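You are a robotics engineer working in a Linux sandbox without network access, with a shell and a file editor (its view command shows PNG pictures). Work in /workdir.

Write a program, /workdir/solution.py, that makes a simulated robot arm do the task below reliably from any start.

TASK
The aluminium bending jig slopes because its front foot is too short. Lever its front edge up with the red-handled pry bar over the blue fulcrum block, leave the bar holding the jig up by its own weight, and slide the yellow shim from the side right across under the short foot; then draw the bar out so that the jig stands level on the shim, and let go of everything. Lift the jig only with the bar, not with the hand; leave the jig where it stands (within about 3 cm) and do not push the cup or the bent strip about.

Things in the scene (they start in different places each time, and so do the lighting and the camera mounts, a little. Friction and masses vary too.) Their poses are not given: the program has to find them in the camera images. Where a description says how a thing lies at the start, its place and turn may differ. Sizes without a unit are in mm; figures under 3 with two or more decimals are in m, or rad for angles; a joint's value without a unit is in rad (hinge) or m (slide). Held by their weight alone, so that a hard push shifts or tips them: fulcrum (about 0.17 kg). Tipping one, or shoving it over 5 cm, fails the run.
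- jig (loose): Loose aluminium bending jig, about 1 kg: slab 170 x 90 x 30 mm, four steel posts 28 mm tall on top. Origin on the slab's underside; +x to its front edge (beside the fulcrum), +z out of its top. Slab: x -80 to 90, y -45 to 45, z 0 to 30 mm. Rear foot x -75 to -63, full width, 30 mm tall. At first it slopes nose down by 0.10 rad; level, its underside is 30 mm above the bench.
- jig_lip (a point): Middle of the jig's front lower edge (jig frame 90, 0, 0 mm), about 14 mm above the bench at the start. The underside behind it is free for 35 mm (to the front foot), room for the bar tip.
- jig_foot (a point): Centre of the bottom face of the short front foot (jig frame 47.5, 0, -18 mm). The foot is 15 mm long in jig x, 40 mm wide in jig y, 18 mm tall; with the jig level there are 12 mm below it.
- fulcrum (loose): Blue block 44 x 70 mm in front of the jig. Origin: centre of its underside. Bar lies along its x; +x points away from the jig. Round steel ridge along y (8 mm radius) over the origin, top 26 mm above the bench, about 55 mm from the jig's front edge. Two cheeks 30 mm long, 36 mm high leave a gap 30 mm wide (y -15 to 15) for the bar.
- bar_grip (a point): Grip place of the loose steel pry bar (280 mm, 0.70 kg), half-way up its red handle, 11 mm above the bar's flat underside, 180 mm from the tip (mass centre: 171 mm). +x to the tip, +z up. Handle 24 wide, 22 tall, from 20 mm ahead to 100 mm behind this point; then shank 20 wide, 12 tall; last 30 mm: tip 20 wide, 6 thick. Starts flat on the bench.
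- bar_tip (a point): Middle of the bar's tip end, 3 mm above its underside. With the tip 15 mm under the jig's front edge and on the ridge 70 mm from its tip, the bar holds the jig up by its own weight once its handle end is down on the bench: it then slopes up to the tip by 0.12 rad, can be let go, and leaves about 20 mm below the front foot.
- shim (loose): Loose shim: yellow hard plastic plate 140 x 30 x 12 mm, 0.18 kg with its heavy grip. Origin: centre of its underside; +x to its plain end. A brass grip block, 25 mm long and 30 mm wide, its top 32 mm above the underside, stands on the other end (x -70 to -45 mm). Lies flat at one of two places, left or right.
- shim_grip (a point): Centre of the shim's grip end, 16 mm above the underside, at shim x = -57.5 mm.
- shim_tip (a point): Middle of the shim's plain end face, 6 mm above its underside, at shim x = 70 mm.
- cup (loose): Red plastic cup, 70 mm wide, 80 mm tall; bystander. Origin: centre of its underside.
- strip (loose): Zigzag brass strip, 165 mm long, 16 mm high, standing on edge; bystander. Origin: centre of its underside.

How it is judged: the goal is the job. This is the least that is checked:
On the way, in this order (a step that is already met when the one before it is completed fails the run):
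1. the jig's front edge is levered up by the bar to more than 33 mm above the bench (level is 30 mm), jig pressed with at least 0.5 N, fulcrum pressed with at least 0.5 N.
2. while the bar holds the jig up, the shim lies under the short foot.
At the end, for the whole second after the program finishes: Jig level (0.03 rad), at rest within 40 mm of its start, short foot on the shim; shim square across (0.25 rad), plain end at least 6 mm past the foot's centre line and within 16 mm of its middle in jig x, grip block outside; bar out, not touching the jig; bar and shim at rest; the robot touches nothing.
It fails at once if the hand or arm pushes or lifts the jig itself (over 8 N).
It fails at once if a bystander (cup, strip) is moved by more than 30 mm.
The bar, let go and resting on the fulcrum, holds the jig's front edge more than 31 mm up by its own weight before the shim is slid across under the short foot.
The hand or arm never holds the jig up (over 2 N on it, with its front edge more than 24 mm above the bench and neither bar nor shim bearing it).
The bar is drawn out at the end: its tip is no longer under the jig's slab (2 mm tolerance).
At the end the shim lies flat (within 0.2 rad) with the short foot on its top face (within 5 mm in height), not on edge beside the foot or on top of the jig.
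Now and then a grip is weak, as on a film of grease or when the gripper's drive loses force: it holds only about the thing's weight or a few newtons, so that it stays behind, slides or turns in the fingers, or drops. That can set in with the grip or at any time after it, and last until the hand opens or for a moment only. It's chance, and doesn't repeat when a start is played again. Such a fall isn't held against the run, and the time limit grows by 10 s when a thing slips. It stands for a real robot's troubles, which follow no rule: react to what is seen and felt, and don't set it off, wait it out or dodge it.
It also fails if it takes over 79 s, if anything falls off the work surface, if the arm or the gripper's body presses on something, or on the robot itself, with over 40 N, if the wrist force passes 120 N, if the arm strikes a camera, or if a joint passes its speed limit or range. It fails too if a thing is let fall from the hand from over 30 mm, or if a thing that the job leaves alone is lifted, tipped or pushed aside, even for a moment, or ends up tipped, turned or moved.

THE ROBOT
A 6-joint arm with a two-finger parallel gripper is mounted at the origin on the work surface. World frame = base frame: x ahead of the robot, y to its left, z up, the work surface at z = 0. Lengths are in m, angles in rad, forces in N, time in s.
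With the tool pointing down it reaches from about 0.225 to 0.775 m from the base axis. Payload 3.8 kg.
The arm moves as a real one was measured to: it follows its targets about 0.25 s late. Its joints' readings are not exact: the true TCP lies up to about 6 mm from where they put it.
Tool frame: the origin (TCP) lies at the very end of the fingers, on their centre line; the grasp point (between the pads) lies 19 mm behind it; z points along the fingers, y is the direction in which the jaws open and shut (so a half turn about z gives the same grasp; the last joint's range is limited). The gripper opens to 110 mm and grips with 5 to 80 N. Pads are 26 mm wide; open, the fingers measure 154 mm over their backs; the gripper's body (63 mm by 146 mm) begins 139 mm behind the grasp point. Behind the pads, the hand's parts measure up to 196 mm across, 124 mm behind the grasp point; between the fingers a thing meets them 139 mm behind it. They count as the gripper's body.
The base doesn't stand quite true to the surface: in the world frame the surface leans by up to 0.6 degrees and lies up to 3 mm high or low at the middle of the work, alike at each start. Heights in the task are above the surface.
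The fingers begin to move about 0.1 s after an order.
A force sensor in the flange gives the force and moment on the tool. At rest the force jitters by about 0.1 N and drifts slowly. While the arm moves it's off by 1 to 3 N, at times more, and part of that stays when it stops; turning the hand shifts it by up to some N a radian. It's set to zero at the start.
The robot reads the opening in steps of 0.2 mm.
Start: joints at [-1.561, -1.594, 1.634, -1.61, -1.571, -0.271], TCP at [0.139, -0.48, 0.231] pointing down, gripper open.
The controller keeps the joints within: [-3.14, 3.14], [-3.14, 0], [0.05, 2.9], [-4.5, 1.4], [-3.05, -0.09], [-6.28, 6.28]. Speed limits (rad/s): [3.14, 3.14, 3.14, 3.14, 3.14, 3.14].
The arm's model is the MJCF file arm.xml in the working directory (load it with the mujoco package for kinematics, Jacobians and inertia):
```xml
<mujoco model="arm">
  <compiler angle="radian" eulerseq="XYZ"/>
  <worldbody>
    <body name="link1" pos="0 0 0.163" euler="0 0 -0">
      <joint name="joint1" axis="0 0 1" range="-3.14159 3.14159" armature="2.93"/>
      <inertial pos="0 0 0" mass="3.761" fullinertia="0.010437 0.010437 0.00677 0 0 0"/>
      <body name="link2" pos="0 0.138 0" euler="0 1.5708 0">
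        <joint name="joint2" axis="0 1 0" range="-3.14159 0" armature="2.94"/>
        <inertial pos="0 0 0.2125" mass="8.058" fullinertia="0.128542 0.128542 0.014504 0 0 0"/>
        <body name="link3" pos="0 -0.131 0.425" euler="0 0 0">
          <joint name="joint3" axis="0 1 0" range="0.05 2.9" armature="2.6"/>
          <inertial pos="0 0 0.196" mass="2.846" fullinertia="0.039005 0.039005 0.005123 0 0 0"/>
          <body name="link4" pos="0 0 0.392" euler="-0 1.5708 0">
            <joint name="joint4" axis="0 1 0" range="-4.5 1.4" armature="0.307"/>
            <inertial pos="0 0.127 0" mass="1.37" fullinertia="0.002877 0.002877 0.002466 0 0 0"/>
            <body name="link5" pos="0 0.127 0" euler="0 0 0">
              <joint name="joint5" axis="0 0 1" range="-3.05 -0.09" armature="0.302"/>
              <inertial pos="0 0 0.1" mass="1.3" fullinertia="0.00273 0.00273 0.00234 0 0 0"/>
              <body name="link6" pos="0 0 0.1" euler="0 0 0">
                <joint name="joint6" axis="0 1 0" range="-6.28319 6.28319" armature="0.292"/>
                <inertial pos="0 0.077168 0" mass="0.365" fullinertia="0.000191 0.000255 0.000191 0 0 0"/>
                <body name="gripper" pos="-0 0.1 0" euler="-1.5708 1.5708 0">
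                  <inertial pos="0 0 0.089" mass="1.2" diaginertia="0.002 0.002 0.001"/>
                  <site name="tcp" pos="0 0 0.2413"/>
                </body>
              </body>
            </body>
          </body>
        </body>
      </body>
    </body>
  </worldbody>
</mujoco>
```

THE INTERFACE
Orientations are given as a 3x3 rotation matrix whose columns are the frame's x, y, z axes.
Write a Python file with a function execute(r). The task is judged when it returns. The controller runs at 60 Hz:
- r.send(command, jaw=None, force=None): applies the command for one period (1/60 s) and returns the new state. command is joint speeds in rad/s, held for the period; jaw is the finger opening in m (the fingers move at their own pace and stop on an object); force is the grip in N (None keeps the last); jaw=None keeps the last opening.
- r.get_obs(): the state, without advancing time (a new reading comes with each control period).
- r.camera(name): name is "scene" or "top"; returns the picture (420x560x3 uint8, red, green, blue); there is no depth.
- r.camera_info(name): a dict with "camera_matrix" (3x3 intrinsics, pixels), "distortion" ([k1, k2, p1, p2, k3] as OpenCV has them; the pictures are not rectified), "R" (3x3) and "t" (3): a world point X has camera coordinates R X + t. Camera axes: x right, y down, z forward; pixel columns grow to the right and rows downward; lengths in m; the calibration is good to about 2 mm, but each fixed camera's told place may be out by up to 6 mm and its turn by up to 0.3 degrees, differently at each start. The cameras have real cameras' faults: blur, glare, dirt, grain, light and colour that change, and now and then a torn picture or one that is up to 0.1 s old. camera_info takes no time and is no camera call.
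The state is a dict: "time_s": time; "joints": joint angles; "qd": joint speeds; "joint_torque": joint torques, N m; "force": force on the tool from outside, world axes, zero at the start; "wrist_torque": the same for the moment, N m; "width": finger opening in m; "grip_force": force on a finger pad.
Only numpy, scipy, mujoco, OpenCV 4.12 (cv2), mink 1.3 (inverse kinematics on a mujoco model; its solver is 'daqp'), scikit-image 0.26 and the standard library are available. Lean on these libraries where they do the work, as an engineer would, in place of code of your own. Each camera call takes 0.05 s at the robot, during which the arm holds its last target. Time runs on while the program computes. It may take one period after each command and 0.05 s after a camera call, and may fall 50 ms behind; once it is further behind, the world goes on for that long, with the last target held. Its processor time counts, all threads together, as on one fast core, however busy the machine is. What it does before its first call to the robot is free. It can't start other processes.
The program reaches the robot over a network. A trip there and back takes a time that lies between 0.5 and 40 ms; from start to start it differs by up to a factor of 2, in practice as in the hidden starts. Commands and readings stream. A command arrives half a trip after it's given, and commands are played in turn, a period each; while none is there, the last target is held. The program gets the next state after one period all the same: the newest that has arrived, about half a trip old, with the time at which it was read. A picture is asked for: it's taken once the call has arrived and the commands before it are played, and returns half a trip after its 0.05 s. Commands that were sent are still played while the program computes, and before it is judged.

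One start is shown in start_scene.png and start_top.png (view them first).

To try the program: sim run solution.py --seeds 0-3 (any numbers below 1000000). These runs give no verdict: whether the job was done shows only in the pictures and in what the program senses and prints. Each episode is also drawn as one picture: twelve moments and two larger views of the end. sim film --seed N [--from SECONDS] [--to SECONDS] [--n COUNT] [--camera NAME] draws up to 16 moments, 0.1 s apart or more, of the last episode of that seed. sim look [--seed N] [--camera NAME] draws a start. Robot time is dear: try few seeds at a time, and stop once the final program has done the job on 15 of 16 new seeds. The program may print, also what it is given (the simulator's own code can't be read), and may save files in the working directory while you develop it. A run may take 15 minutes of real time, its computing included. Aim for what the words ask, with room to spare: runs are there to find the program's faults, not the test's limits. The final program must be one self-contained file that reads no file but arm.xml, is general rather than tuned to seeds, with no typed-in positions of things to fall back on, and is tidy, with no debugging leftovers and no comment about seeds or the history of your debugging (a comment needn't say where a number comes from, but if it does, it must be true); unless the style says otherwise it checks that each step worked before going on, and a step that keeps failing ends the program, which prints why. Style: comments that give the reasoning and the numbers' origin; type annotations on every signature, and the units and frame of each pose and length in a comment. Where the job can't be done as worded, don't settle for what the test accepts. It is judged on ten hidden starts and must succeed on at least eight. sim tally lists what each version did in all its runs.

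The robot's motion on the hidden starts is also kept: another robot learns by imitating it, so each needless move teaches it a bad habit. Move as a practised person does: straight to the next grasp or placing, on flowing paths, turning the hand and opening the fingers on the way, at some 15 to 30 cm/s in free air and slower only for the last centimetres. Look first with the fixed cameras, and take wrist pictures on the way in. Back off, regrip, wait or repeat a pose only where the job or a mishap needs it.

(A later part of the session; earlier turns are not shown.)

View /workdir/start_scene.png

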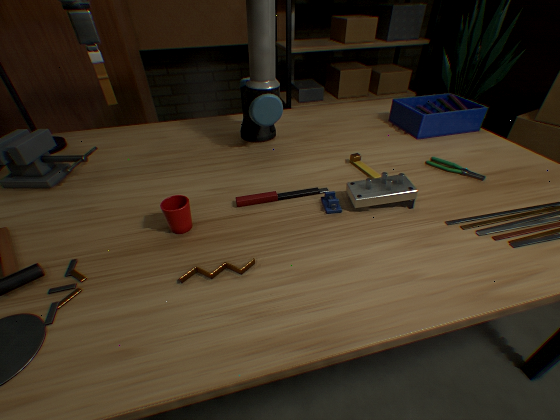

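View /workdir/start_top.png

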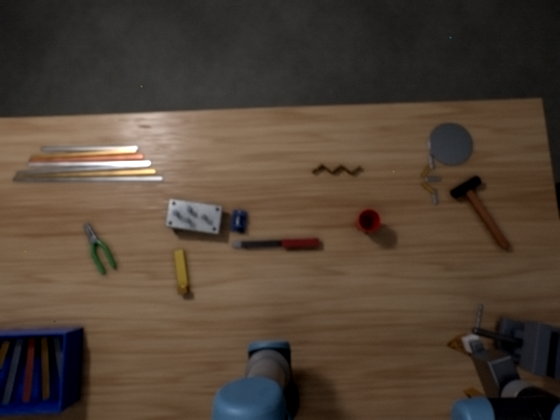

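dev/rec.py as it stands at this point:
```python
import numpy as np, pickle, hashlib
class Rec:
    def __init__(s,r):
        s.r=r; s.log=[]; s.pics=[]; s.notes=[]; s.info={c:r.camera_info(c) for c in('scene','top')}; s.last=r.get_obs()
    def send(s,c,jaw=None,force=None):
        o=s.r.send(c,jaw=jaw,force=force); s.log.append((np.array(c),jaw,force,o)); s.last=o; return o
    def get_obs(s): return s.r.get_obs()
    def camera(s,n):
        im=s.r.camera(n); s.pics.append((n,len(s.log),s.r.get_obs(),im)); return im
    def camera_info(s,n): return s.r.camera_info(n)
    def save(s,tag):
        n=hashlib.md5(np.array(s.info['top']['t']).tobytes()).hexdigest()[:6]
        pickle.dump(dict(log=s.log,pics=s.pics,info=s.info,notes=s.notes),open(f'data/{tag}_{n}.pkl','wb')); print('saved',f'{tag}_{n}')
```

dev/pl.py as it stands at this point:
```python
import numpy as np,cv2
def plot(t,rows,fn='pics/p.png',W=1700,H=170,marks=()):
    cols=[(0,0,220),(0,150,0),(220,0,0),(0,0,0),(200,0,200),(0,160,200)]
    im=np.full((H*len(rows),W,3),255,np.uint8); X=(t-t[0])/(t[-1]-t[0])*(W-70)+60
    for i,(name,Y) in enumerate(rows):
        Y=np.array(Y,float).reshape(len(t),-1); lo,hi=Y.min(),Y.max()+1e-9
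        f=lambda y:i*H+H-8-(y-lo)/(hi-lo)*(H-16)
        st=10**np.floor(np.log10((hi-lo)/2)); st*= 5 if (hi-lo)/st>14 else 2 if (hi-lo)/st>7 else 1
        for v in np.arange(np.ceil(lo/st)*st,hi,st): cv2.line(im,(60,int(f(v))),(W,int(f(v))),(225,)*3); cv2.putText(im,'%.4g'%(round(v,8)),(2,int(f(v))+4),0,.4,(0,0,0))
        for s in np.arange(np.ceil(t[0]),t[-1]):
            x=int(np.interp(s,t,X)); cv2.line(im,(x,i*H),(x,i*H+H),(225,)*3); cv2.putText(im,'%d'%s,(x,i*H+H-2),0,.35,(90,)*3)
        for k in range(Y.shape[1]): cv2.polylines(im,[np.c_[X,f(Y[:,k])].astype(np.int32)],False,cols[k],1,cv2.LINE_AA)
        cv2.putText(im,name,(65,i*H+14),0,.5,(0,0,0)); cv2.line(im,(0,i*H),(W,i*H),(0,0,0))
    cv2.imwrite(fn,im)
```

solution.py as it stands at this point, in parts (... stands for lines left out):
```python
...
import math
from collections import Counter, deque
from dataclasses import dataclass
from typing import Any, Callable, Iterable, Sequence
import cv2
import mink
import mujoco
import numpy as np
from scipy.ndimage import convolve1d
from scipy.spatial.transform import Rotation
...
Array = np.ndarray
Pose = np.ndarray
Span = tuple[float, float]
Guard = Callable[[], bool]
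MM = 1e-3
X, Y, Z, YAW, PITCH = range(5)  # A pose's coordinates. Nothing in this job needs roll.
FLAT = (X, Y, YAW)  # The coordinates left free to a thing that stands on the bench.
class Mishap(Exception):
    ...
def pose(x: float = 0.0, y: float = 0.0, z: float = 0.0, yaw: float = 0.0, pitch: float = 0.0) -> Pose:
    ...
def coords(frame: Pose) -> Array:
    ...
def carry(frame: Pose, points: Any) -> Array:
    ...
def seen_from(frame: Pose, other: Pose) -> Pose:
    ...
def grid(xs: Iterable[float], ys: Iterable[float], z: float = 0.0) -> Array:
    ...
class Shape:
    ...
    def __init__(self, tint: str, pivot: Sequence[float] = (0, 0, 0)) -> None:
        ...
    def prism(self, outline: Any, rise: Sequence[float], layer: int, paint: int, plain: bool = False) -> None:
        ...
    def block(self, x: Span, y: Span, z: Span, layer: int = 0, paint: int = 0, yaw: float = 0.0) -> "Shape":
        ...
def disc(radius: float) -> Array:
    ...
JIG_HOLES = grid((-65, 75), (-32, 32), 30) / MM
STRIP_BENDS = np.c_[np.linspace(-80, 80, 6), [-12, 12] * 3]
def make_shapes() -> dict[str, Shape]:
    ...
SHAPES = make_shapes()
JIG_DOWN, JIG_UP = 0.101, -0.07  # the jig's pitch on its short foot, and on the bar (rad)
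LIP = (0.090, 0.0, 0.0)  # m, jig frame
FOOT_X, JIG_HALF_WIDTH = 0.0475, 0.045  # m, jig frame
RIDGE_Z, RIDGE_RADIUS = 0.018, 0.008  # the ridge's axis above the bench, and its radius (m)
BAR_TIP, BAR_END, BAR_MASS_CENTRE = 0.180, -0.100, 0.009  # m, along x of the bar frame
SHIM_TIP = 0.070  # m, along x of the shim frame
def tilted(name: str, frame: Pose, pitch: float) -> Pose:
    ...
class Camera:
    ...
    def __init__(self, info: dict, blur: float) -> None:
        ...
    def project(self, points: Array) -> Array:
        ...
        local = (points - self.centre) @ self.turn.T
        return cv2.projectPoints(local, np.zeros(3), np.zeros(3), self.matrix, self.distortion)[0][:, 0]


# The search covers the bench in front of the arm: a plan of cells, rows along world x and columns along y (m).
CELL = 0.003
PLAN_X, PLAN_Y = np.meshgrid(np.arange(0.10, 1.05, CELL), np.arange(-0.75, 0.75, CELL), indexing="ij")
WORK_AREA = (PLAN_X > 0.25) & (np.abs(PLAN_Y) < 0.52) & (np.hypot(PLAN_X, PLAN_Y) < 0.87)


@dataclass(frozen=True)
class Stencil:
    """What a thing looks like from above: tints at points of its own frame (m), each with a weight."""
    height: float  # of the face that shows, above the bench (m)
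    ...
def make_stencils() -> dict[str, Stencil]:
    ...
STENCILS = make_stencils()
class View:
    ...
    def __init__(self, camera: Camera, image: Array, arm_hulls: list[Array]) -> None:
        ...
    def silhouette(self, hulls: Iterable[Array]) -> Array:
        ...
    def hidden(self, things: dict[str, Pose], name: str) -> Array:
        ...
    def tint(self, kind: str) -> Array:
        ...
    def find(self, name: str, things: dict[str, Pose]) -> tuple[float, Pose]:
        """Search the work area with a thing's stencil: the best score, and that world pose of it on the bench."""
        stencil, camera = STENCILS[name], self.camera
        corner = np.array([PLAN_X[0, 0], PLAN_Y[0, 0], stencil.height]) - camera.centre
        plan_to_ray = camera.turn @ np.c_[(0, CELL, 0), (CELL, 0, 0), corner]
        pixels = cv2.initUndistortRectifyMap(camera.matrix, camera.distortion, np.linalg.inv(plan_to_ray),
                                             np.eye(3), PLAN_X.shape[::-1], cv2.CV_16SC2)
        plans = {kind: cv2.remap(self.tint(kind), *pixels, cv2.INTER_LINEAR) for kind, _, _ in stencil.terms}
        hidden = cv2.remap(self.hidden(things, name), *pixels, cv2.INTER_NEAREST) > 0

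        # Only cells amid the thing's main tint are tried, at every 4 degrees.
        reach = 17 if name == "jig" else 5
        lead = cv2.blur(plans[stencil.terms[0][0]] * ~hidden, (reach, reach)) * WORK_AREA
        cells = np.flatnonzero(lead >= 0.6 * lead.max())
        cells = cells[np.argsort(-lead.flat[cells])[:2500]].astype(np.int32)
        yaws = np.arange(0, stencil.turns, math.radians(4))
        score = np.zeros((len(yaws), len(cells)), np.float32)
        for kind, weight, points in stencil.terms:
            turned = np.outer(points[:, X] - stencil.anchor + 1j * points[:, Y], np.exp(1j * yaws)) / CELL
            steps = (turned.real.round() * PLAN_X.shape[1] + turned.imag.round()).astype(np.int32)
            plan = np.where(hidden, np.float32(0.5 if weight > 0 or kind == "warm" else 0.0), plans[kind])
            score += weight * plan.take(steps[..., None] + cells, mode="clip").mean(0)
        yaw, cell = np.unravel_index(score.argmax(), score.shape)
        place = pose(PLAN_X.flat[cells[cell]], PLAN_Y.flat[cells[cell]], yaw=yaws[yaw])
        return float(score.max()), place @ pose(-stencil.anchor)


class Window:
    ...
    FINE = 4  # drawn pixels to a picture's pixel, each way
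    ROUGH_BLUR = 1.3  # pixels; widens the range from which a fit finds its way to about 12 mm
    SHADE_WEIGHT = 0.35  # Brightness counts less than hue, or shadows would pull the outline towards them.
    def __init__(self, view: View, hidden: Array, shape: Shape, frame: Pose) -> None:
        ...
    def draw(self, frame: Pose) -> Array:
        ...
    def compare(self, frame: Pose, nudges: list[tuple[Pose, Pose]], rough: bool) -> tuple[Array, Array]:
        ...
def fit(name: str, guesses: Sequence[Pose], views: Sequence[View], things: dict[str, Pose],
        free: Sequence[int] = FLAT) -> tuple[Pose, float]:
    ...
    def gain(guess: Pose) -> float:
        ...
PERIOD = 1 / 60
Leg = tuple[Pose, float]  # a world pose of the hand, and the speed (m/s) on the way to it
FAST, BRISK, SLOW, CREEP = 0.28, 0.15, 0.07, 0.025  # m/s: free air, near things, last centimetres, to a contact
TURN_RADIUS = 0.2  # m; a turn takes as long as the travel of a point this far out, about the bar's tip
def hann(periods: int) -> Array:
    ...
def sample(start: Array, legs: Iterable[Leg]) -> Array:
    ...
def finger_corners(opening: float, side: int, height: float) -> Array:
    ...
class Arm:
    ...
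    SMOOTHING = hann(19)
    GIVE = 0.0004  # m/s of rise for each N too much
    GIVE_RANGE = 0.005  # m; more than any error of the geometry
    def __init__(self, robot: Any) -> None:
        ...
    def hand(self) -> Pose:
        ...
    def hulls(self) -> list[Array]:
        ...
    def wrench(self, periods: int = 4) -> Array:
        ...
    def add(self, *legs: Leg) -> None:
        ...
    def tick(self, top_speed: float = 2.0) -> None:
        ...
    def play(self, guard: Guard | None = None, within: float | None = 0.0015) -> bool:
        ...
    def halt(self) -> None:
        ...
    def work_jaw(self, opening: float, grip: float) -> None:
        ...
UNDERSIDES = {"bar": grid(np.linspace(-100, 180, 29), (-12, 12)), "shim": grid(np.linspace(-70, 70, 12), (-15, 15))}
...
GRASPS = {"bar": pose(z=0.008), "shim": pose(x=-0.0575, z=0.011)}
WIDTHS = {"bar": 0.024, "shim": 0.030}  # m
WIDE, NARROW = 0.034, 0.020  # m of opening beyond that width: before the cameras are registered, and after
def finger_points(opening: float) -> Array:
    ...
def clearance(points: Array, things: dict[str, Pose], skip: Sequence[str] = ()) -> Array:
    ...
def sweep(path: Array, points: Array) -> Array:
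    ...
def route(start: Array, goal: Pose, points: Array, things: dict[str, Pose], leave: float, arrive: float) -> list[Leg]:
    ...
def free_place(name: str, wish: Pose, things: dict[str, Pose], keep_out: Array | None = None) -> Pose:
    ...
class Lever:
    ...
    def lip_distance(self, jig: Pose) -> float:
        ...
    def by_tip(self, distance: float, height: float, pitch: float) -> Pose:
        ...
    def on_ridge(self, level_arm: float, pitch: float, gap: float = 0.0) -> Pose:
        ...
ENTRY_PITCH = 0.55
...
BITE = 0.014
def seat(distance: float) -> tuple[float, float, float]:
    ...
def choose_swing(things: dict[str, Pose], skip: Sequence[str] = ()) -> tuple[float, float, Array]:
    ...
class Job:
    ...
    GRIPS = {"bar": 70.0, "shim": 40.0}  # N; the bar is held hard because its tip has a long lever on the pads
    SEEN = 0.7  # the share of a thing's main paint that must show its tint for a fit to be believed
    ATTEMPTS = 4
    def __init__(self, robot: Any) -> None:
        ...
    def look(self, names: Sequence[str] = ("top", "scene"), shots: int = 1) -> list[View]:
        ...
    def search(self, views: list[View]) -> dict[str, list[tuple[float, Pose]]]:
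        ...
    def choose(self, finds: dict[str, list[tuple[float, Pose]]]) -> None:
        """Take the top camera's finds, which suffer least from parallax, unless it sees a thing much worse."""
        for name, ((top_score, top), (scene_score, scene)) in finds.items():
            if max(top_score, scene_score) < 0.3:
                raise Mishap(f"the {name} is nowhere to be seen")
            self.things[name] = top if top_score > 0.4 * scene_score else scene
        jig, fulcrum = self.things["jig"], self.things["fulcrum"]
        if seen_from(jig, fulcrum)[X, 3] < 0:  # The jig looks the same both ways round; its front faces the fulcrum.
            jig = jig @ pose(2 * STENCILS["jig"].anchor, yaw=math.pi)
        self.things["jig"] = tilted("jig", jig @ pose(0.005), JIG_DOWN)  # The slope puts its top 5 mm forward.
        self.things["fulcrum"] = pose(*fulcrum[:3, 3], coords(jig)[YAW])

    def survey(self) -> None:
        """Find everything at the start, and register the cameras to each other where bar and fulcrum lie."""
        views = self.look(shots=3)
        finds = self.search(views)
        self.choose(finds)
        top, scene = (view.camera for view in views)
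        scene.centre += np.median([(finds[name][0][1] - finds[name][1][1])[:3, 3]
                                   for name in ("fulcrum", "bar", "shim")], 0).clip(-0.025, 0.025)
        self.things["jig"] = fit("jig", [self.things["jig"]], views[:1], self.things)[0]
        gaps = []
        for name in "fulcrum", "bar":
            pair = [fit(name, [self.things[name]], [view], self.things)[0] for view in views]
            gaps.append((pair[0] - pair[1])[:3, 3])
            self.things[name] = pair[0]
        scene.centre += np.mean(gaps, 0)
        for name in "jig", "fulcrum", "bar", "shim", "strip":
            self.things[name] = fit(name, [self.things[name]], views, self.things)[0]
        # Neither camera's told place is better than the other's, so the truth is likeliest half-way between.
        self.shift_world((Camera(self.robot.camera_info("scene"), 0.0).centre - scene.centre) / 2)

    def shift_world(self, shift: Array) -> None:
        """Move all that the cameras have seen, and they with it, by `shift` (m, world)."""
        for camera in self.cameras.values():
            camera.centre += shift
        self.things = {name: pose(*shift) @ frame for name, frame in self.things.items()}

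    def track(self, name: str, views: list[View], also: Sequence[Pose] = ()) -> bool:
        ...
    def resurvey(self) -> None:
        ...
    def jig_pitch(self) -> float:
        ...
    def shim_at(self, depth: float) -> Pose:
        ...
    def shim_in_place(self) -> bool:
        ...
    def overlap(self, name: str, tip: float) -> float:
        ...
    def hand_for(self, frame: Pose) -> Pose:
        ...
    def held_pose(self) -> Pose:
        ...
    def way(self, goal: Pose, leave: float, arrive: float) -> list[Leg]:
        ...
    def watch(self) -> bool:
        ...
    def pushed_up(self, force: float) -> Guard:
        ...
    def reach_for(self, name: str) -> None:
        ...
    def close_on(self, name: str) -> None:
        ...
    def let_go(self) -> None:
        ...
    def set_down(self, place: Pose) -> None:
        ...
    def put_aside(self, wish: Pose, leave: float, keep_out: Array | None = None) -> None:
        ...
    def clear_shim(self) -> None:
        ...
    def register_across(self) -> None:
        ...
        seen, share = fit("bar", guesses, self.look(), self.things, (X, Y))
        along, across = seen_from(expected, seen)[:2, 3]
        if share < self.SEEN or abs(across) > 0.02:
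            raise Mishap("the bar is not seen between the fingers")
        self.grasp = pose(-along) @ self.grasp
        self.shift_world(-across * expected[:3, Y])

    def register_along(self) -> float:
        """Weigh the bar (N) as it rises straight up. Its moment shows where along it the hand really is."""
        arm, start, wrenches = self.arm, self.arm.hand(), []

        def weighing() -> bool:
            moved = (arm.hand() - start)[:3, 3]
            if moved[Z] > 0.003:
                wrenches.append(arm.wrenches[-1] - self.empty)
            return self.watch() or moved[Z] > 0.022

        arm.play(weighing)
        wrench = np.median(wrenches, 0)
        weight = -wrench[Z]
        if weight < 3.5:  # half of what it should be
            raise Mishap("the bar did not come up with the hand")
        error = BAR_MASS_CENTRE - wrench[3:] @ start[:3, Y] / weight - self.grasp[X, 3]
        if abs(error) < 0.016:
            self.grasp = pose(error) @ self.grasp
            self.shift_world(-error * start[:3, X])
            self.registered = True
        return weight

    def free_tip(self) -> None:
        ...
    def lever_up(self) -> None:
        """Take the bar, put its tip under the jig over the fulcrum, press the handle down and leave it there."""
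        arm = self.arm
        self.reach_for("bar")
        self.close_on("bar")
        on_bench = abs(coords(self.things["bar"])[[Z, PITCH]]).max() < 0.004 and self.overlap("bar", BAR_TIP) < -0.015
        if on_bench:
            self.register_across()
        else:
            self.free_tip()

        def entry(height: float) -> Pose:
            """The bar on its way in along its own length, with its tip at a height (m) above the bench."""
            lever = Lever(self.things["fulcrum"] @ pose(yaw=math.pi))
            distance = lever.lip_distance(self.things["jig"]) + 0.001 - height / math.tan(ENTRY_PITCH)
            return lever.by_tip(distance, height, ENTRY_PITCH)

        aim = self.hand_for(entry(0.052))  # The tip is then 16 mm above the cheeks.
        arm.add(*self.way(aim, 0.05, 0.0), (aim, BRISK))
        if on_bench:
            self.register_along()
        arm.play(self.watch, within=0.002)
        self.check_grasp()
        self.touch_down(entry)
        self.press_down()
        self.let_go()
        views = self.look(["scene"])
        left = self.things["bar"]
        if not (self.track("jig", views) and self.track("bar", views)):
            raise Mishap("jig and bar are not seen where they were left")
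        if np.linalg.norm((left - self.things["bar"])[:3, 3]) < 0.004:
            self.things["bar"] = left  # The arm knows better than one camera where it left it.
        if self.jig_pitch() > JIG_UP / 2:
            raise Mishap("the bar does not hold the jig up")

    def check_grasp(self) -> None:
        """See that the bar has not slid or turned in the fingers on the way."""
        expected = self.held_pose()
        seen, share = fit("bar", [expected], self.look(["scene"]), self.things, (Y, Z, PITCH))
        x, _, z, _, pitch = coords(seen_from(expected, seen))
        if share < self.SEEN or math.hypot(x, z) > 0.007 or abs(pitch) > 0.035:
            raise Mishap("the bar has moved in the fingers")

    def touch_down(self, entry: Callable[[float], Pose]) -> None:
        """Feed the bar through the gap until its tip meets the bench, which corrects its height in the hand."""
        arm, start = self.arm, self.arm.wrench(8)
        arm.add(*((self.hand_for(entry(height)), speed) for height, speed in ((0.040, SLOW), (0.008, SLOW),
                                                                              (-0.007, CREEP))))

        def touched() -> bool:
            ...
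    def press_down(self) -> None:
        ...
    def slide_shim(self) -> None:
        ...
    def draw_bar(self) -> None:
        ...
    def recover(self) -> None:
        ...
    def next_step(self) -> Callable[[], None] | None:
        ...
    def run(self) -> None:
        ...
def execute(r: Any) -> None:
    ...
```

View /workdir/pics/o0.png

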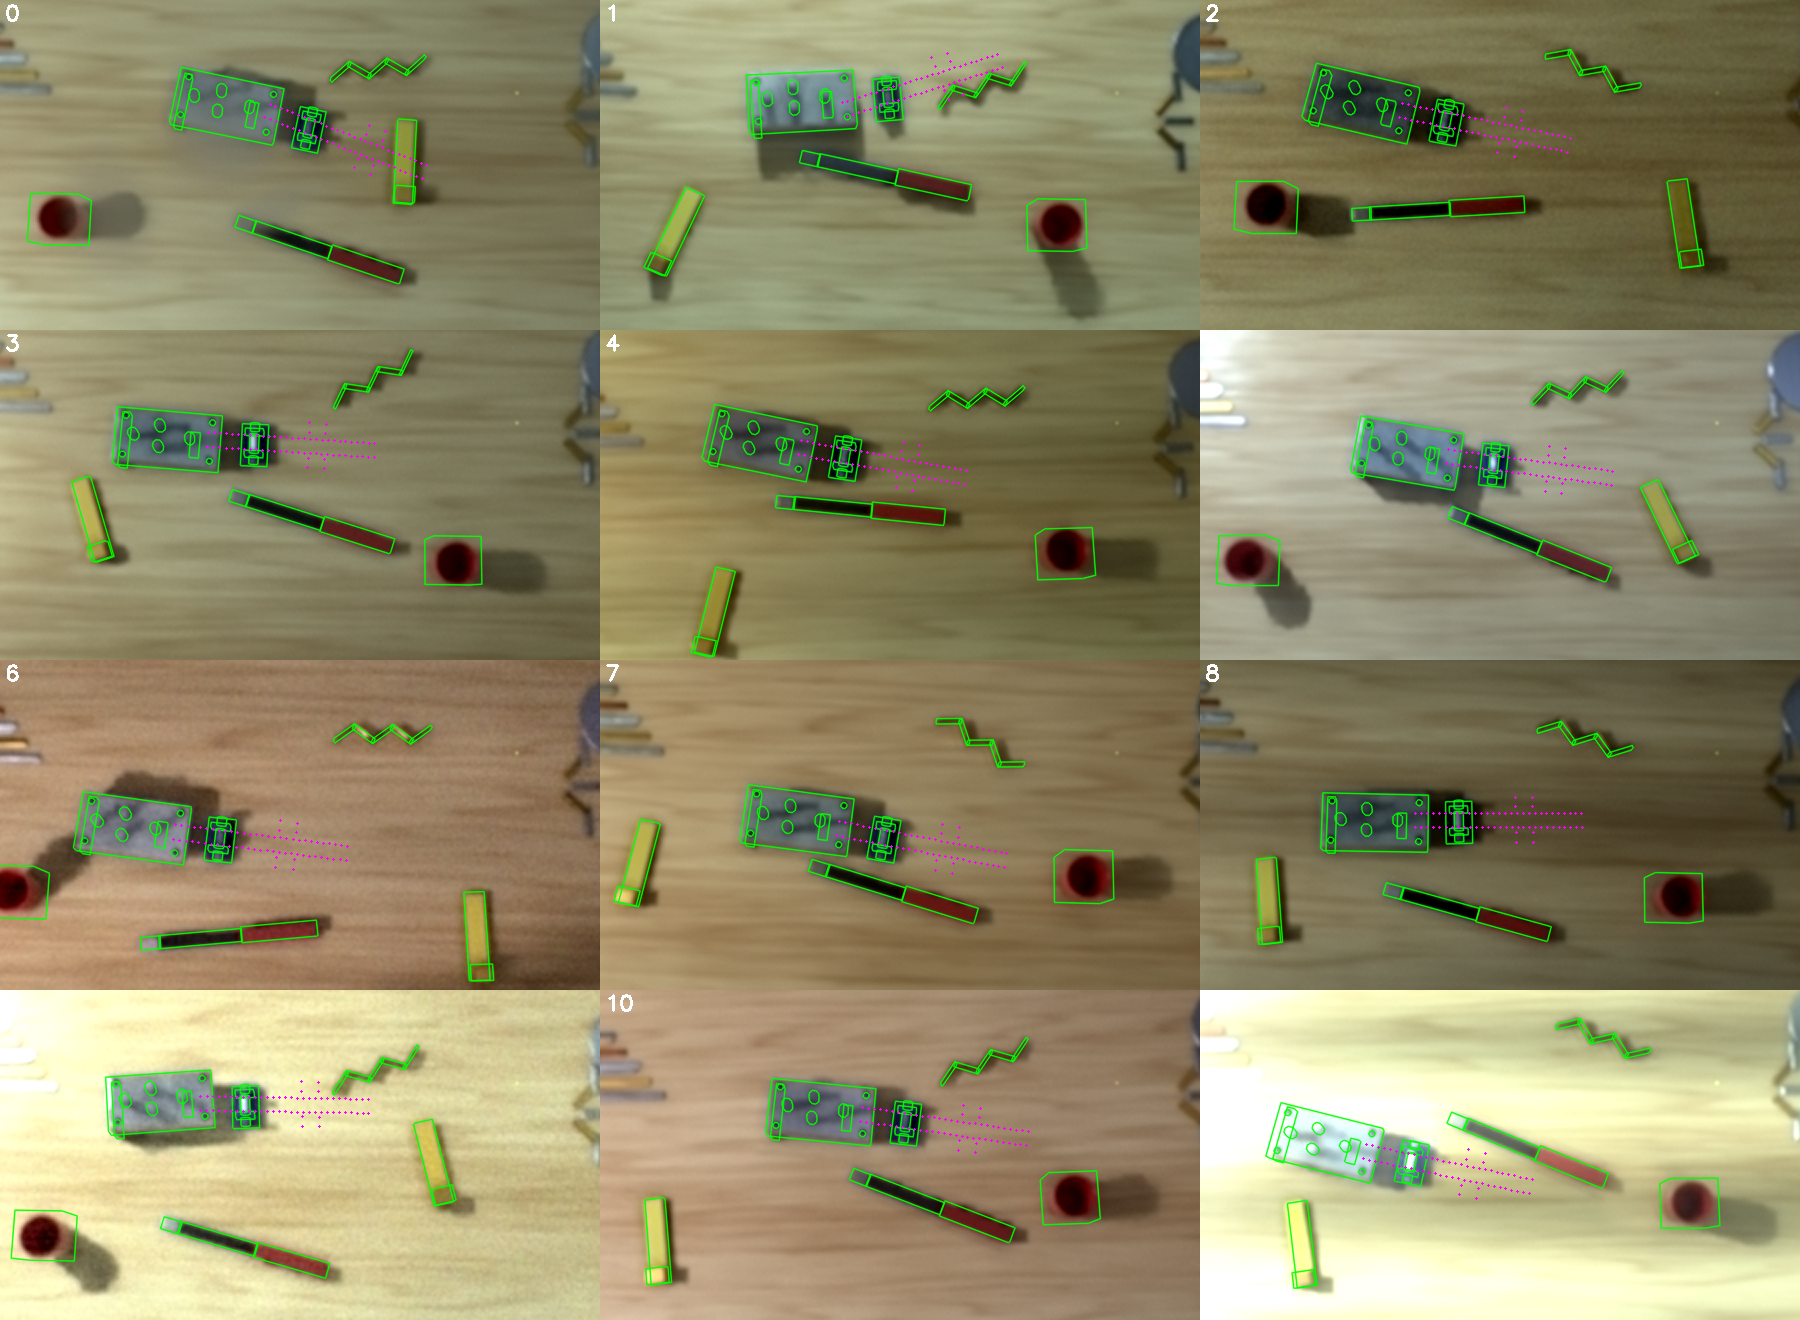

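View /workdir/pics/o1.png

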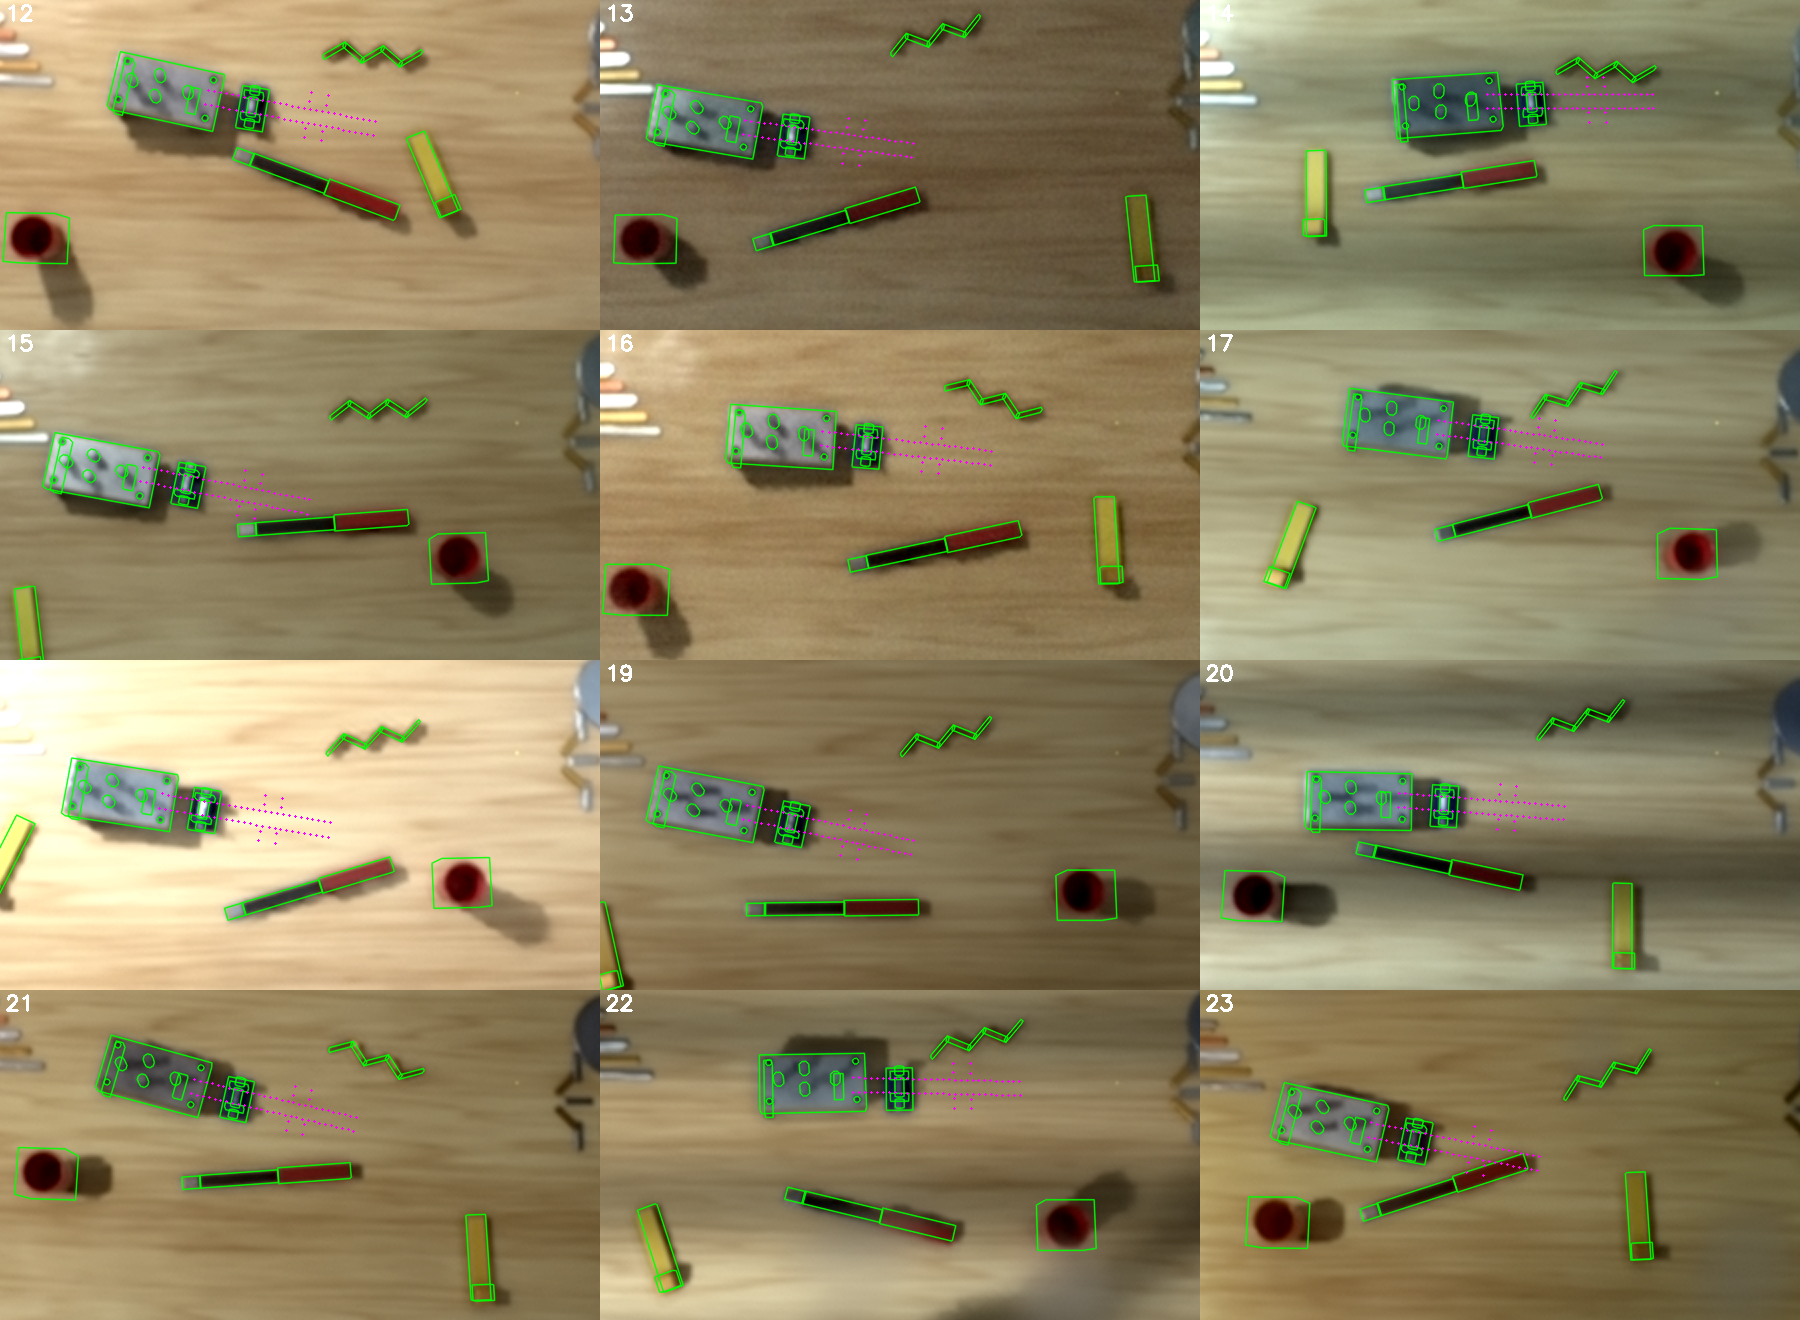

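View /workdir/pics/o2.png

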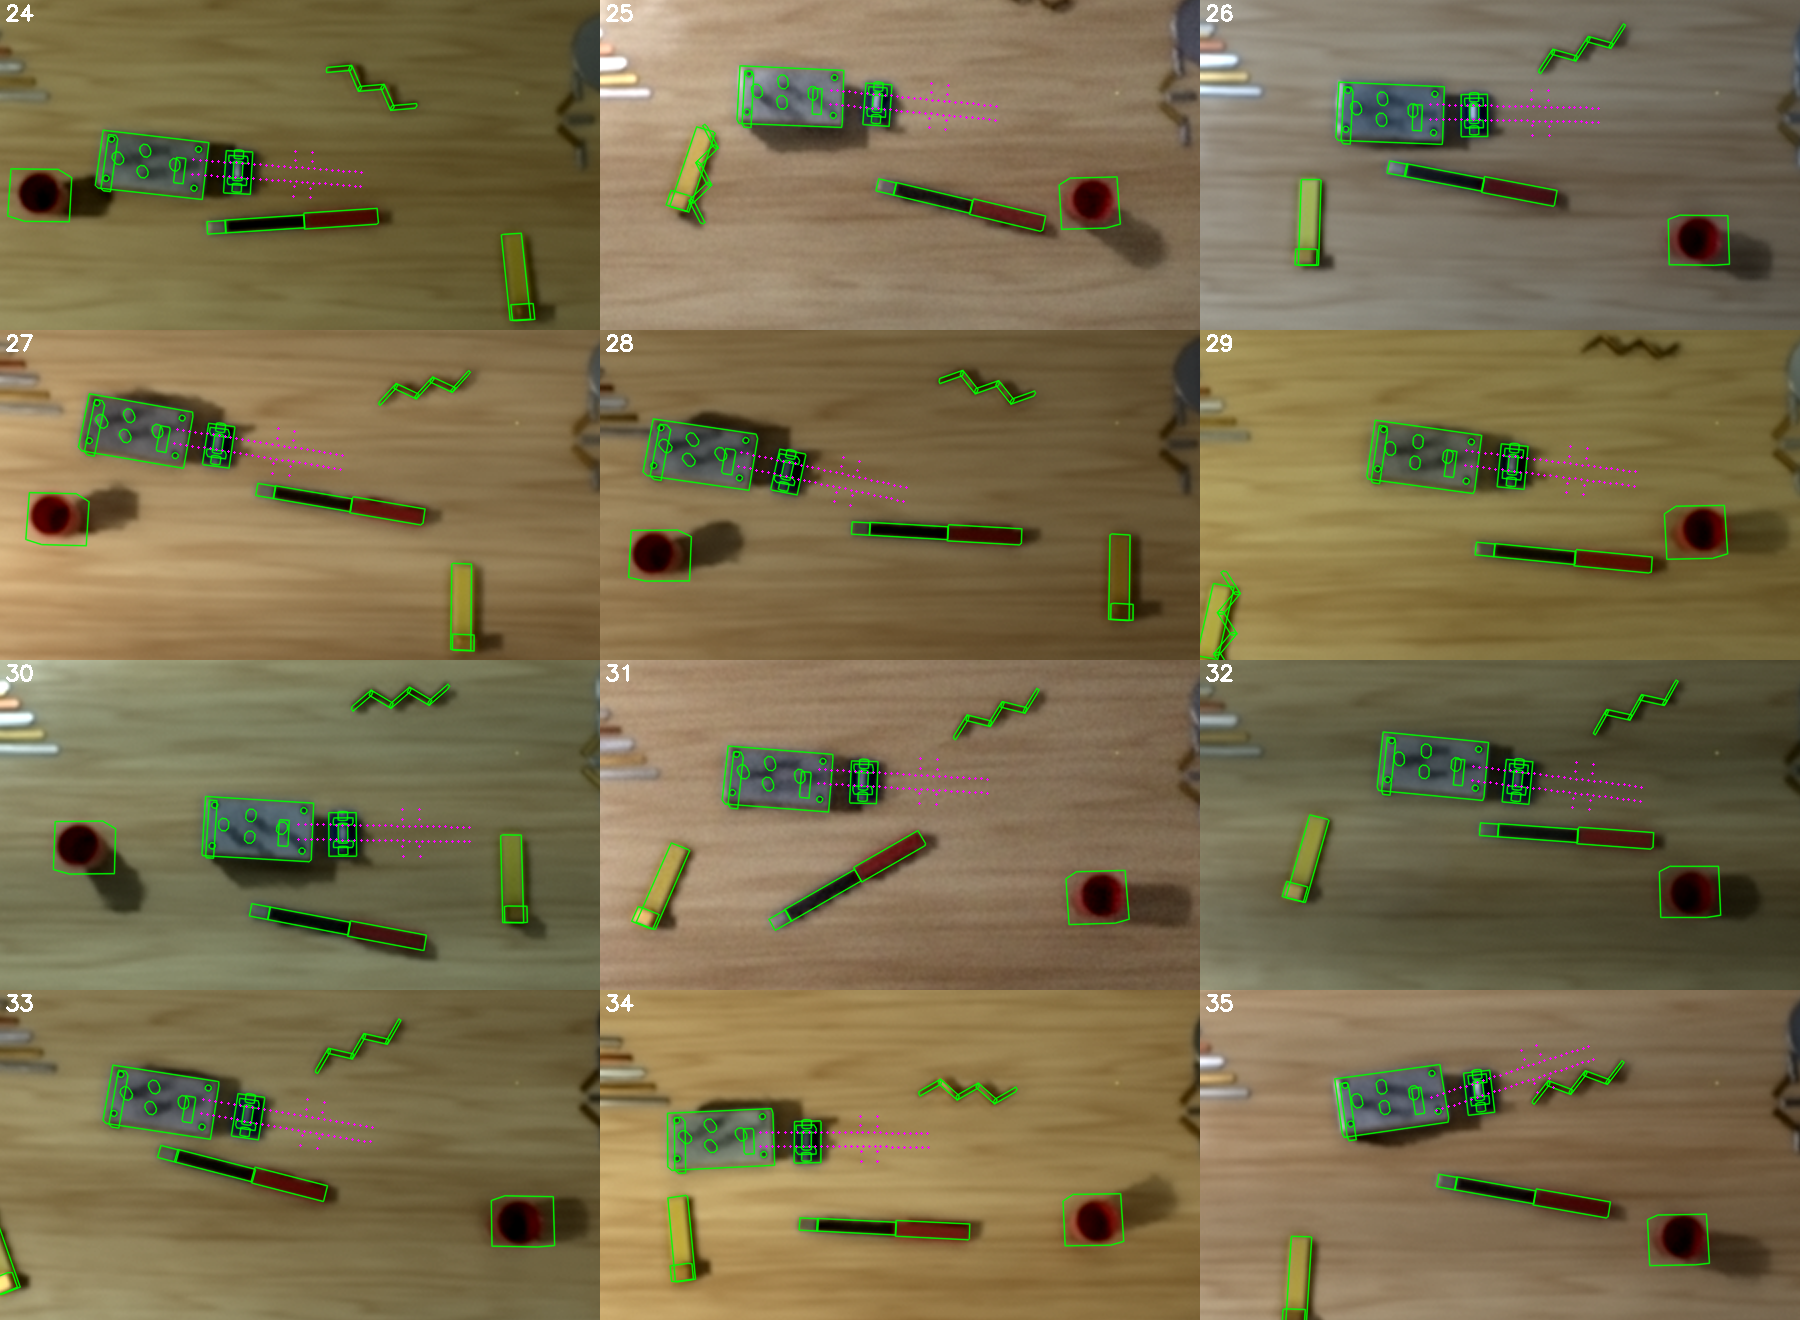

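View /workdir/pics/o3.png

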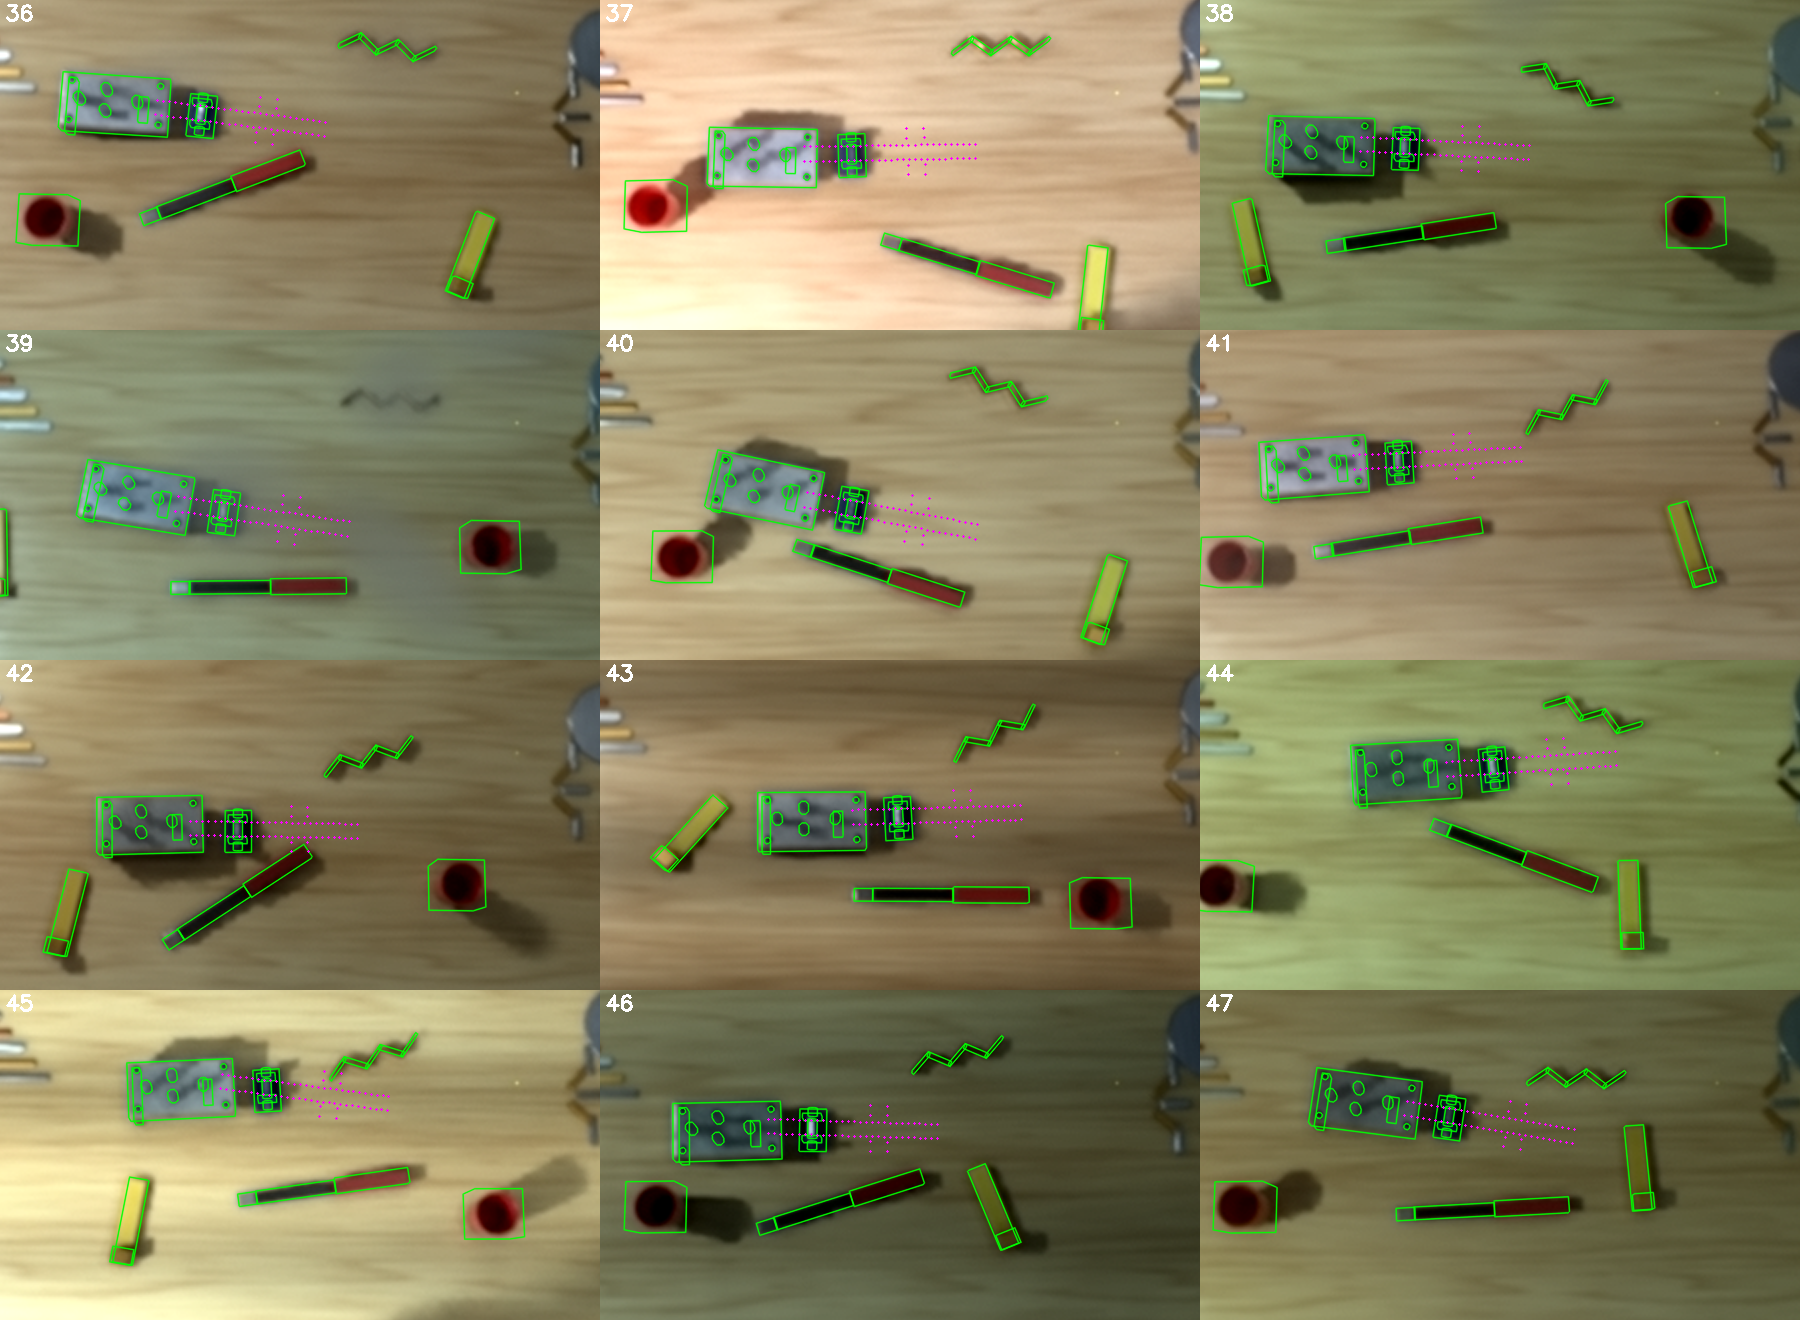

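```bash
cd /workdir; python - <<'E'
s=open('solution.py').read()
s=s.replace("WORK_AREA = (PLAN_X > 0.25) & (np.abs(PLAN_Y) < 0.52) & (np.hypot(PLAN_X, PLAN_Y) < 0.87)","WORK_AREA = (PLAN_X > 0.25) & (PLAN_X < 0.90) & (np.abs(PLAN_Y) < 0.52)")
s=s.replace("""            plan = np.where(hidden, np.float32(0.5 if weight > 0 or kind == "warm" else 0.0), plans[kind])
""","""            neutral = kind == "warm" or (weight > 0 and name == "shim")  # Most of the shim may be under the jig.
            plan = np.where(hidden, np.float32(0.5 * neutral), plans[kind])
""")
s=s.replace("top_score > 0.4 * scene_score","top_score > (0.8 if name == \"strip\" else 0.4) * scene_score")
open('solution.py','w').write(s)
E
cat > dev/run.py <<'E'
import sys;sys.path.insert(0,'dev');sys.path.insert(0,'.')
import numpy as np, time, traceback
import solution as S
from rec import Rec
np.set_printoptions(suppress=True,precision=1,linewidth=200)
def fmt(T): return str(S.coords(T)*1e3)
def instrument(r):
    f0=S.fit
    def fit(name,guesses,views,things,free=S.FLAT):
        t=time.process_time(); o=f0(name,guesses,views,things,free)
        r.notes.append(('fit',len(r.log),len(r.pics),name,guesses,dict(things),list(free),[(v.camera.centre.copy(),v.camera.blur) for v in views],o))
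        if len(r.log): print('    fit',name,len(views),'d',fmt(S.seen_from(guesses[len(guesses)//2],o[0])),'pitch %.3f share %.2f cpu %.2f'%(S.coords(o[0])[4],o[1],time.process_time()-t))
        return o
    S.fit=fit
    def wrap(n,post=None):
        m=getattr(S.Job,n)
        def w(self,*a,**k):
            t0=r.last['time_s']; r.notes.append(('step',len(r.log),n)); g=self.grasp.copy()
            o=m(self,*a,**k)
            print('%5.1f-%5.1f %s'%(t0,r.get_obs()['time_s'],n),post(self,a,o,g) if post else ''); return o
        w.__name__=n; setattr(S.Job,n,w)
    for n in 'survey resurvey reach_for press_down slide_shim draw_bar clear_shim check_grasp'.split(): wrap(n)
    wrap('shift_world',lambda s,a,o,g:a[0]*1e3)
    wrap('close_on',lambda s,a,o,g:(s.arm.state['width'],fmt(s.grasp)))
    wrap('register_along',lambda s,a,o,g:(o,fmt(s.grasp)))
    wrap('touch_down',lambda s,a,o,g:'dz %.1f at %s'%((s.grasp-g)[2,3]*1e3/.85,fmt(s.held_pose())))
    wrap('let_go',lambda s,a,o,g:(fmt(s.things['bar']),fmt(s.things['shim'])))
def execute(r):
    r=Rec(r); instrument(r)
    try: S.execute(r)
    except Exception: print(traceback.format_exc())
    finally: r.save('r')
E
cat > dev/a2.py <<'E'
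import sys;sys.path.insert(0,'dev');sys.path.insert(0,'.')
from pl import plot; import pickle, numpy as np, mujoco
import solution as S
model=mujoco.MjModel.from_xml_path('arm.xml'); data=mujoco.MjData(model)
def fk(q):
    data.qpos[:]=q; mujoco.mj_kinematics(model,data); T=np.eye(4); T[:3,:3]=data.site_xmat[0].reshape(3,3); T[:3,3]=data.site_xpos[0]; return S.coords(T@np.diag([-1.,1,-1,1]))
d=pickle.load(open(f'data/r_{sys.argv[1]}.pkl','rb')); L=d['log']
g=lambda k:np.array([l[3][k] for l in L]); t=g('time_s'); q=g('joints'); qc=q[0]+np.cumsum([l[0] for l in L],0)/60
P=np.array([fk(x) for x in q]); Pc=np.array([fk(x) for x in qc])
a,b=(float(sys.argv[2]),float(sys.argv[3])) if len(sys.argv)>2 else (0,99); m=(t>=a)&(t<=b)
sp=np.linalg.norm(np.gradient(P[:,:3],axis=0),axis=1)/np.maximum(np.gradient(t),1/60)
plot(t[m],[('z mm',np.c_[P[m,2],Pc[m,2]].clip(-1,.14)*1e3),('pitch',np.c_[P[m,4],Pc[m,4]]),('speed',sp[m]),('F',g('force')[m]),('M',g('wrist_torque')[m]),('w',g('width')[m]),('grip',g('grip_force')[m])])
E
python dev/off.py | awk '{print $1,$NF}' | tr '\n' ' '; sim run dev/run.py --seeds 3
```

```text
0 0.96] 1 0.99] 2 0.99] 3 0.94] 4 0.97] 5 0.99] 6 0.94] 7 0.98] 8 0.99] 9 1.0] 10 0.94] 11 1.0] 12 0.95] 13 1.0] 14 0.97] 15 0.98] 16 0.99] 17 0.94] 18 0.98] 19 0.96] 20 0.97] 21 1.0] 22 0.95] 23 0.96] 24 1.0] 25 0.98] 26 0.97] 27 0.98] 28 0.99] 29 0.99] 30 0.94] 31 0.93] 32 0.96] 33 0.99] 34 0.97] 35 0.94] 36 0.99] 37 1.0] 38 1.0] 39 0.96] 40 0.98] 41 1.0] 42 1.0] 43 1.0] 44 1.0] 45 0.97] 46 0.92] 47 0.99] seed 3: ran (31.55 s, 2.34 s of it while the program computed)
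  peaks (forces smoothed over 0.04 s; joint_speed as a share of its limit): {'wrist_N': 4.35, 'joint_speed': 0.27}
  printed:
      0.0-  0.9 shift_world [0.5 1.3 0. ]
      0.0-  0.9 survey 
      0.0-  3.9 reach_for 
      3.9-  4.2 close_on (0.02136, '[ 0.   0.   8.1  0.  -0. ]')
        fit bar 2 d [ 0.2 -1.   0.  -0.  -0. ] pitch -0.000 share 0.95 cpu 0.09
      4.2-  4.4 shift_world [-1.   0.3  0. ]
    At 4.8 s, in lever_up: the bar slipped out of the fingers.
      4.8-  5.2 let_go ('[ 514.3 -124.4   14.  1274.5   -0.1]', '[521.5 277.3   0.  329.   -0. ]')
        fit jig 2 d [  4.6   0.2 -11.6   2.5 161.8] pitch 0.092 share 0.99 cpu 0.29
        fit fulcrum 2 d [-0.   0.   0.   0.4 -0. ] pitch -0.000 share 0.87 cpu 0.05
        fit shim 2 d [-0.1 -0.4  0.   4.2 -0. ] pitch -0.000 share 0.82 cpu 0.09
        fit bar 2 d [ -6.1  -2.4 -25.   14.2 242.5] pitch -0.007 share 0.99 cpu 0.17
      5.2-  8.8 resurvey 
      8.0- 11.8 reach_for 
    At 12.1 s, in lever_up: the fingers did not close properly on the bar.
     12.1- 12.5 let_go ('[ 513.7 -124.5    0.  1270.4    0. ]', '[521.6 276.8   0.  333.2  -0. ]')
        fit jig 2 d [  3.9  -0.1 -11.4   0.3 160.9] pitch 0.091 share 0.99 cpu 0.29
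        fit fulcrum 2 d [ 0.  -0.   0.  -0.9 -0. ] pitch -0.000 share 0.86 cpu 0.06
        fit shim 2 d [-0.1  0.2  0.  -8.5 -0. ] pitch -0.000 share 0.82 cpu 0.14
        fit bar 2 d [ -6.   -2.  -25.   15.4 243.4] pitch -0.007 share 0.99 cpu 0.13
     12.5- 16.0 resurvey 
     15.3- 19.0 reach_for 
    At 19.3 s, in lever_up: the fingers did not close properly on the bar.
     19.3- 19.7 let_go ('[ 513.4 -124.2    0.  1271.5    0. ]', '[521.4 277.    0.  324.7  -0. ]')
        fit jig 2 d [  3.9   0.  -11.6  -2.5 162.8] pitch 0.093 share 0.99 cpu 0.16
        fit fulcrum 2 d [-0.  -0.   0.   0.5 -0. ] pitch -0.000 share 0.86 cpu 0.04
        fit shim 2 d [ 0.4 -0.4  0.   6.2 -0. ] pitch -0.000 share 0.82 cpu 0.13
        fit bar 2 d [ -6.   -1.7 -24.9  14.  242.5] pitch -0.007 share 0.99 cpu 0.15
     19.7- 23.1 resurvey 
     22.4- 26.1 reach_for 
    At 26.4 s, in lever_up: the fingers did not close properly on the bar.
     26.4- 26.8 let_go ('[ 513.2 -124.1    0.  1270.1    0. ]', '[521.9 276.8   0.  330.9  -0. ]')
        fit jig 2 d [  4.    0.  -11.4   2.2 159.9] pitch 0.090 share 0.99 cpu 0.21
        fit fulcrum 2 d [-0.  0.  0.  0. -0.] pitch -0.000 share 0.86 cpu 0.03
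        fit shim 2 d [ 0.3 -0.   0.  -6.7 -0. ] pitch -0.000 share 0.80 cpu 0.09
        fit bar 2 d [ -6.   -1.4 -24.8  13.4 242.6] pitch -0.007 share 0.99 cpu 0.18
     26.8- 30.2 resurvey 
    Gave up: lever_up failed 4 times.
    saved r_bf264b
seed 3 drawn, picture: /workdir/pics/film_50_3.png
1 run
```

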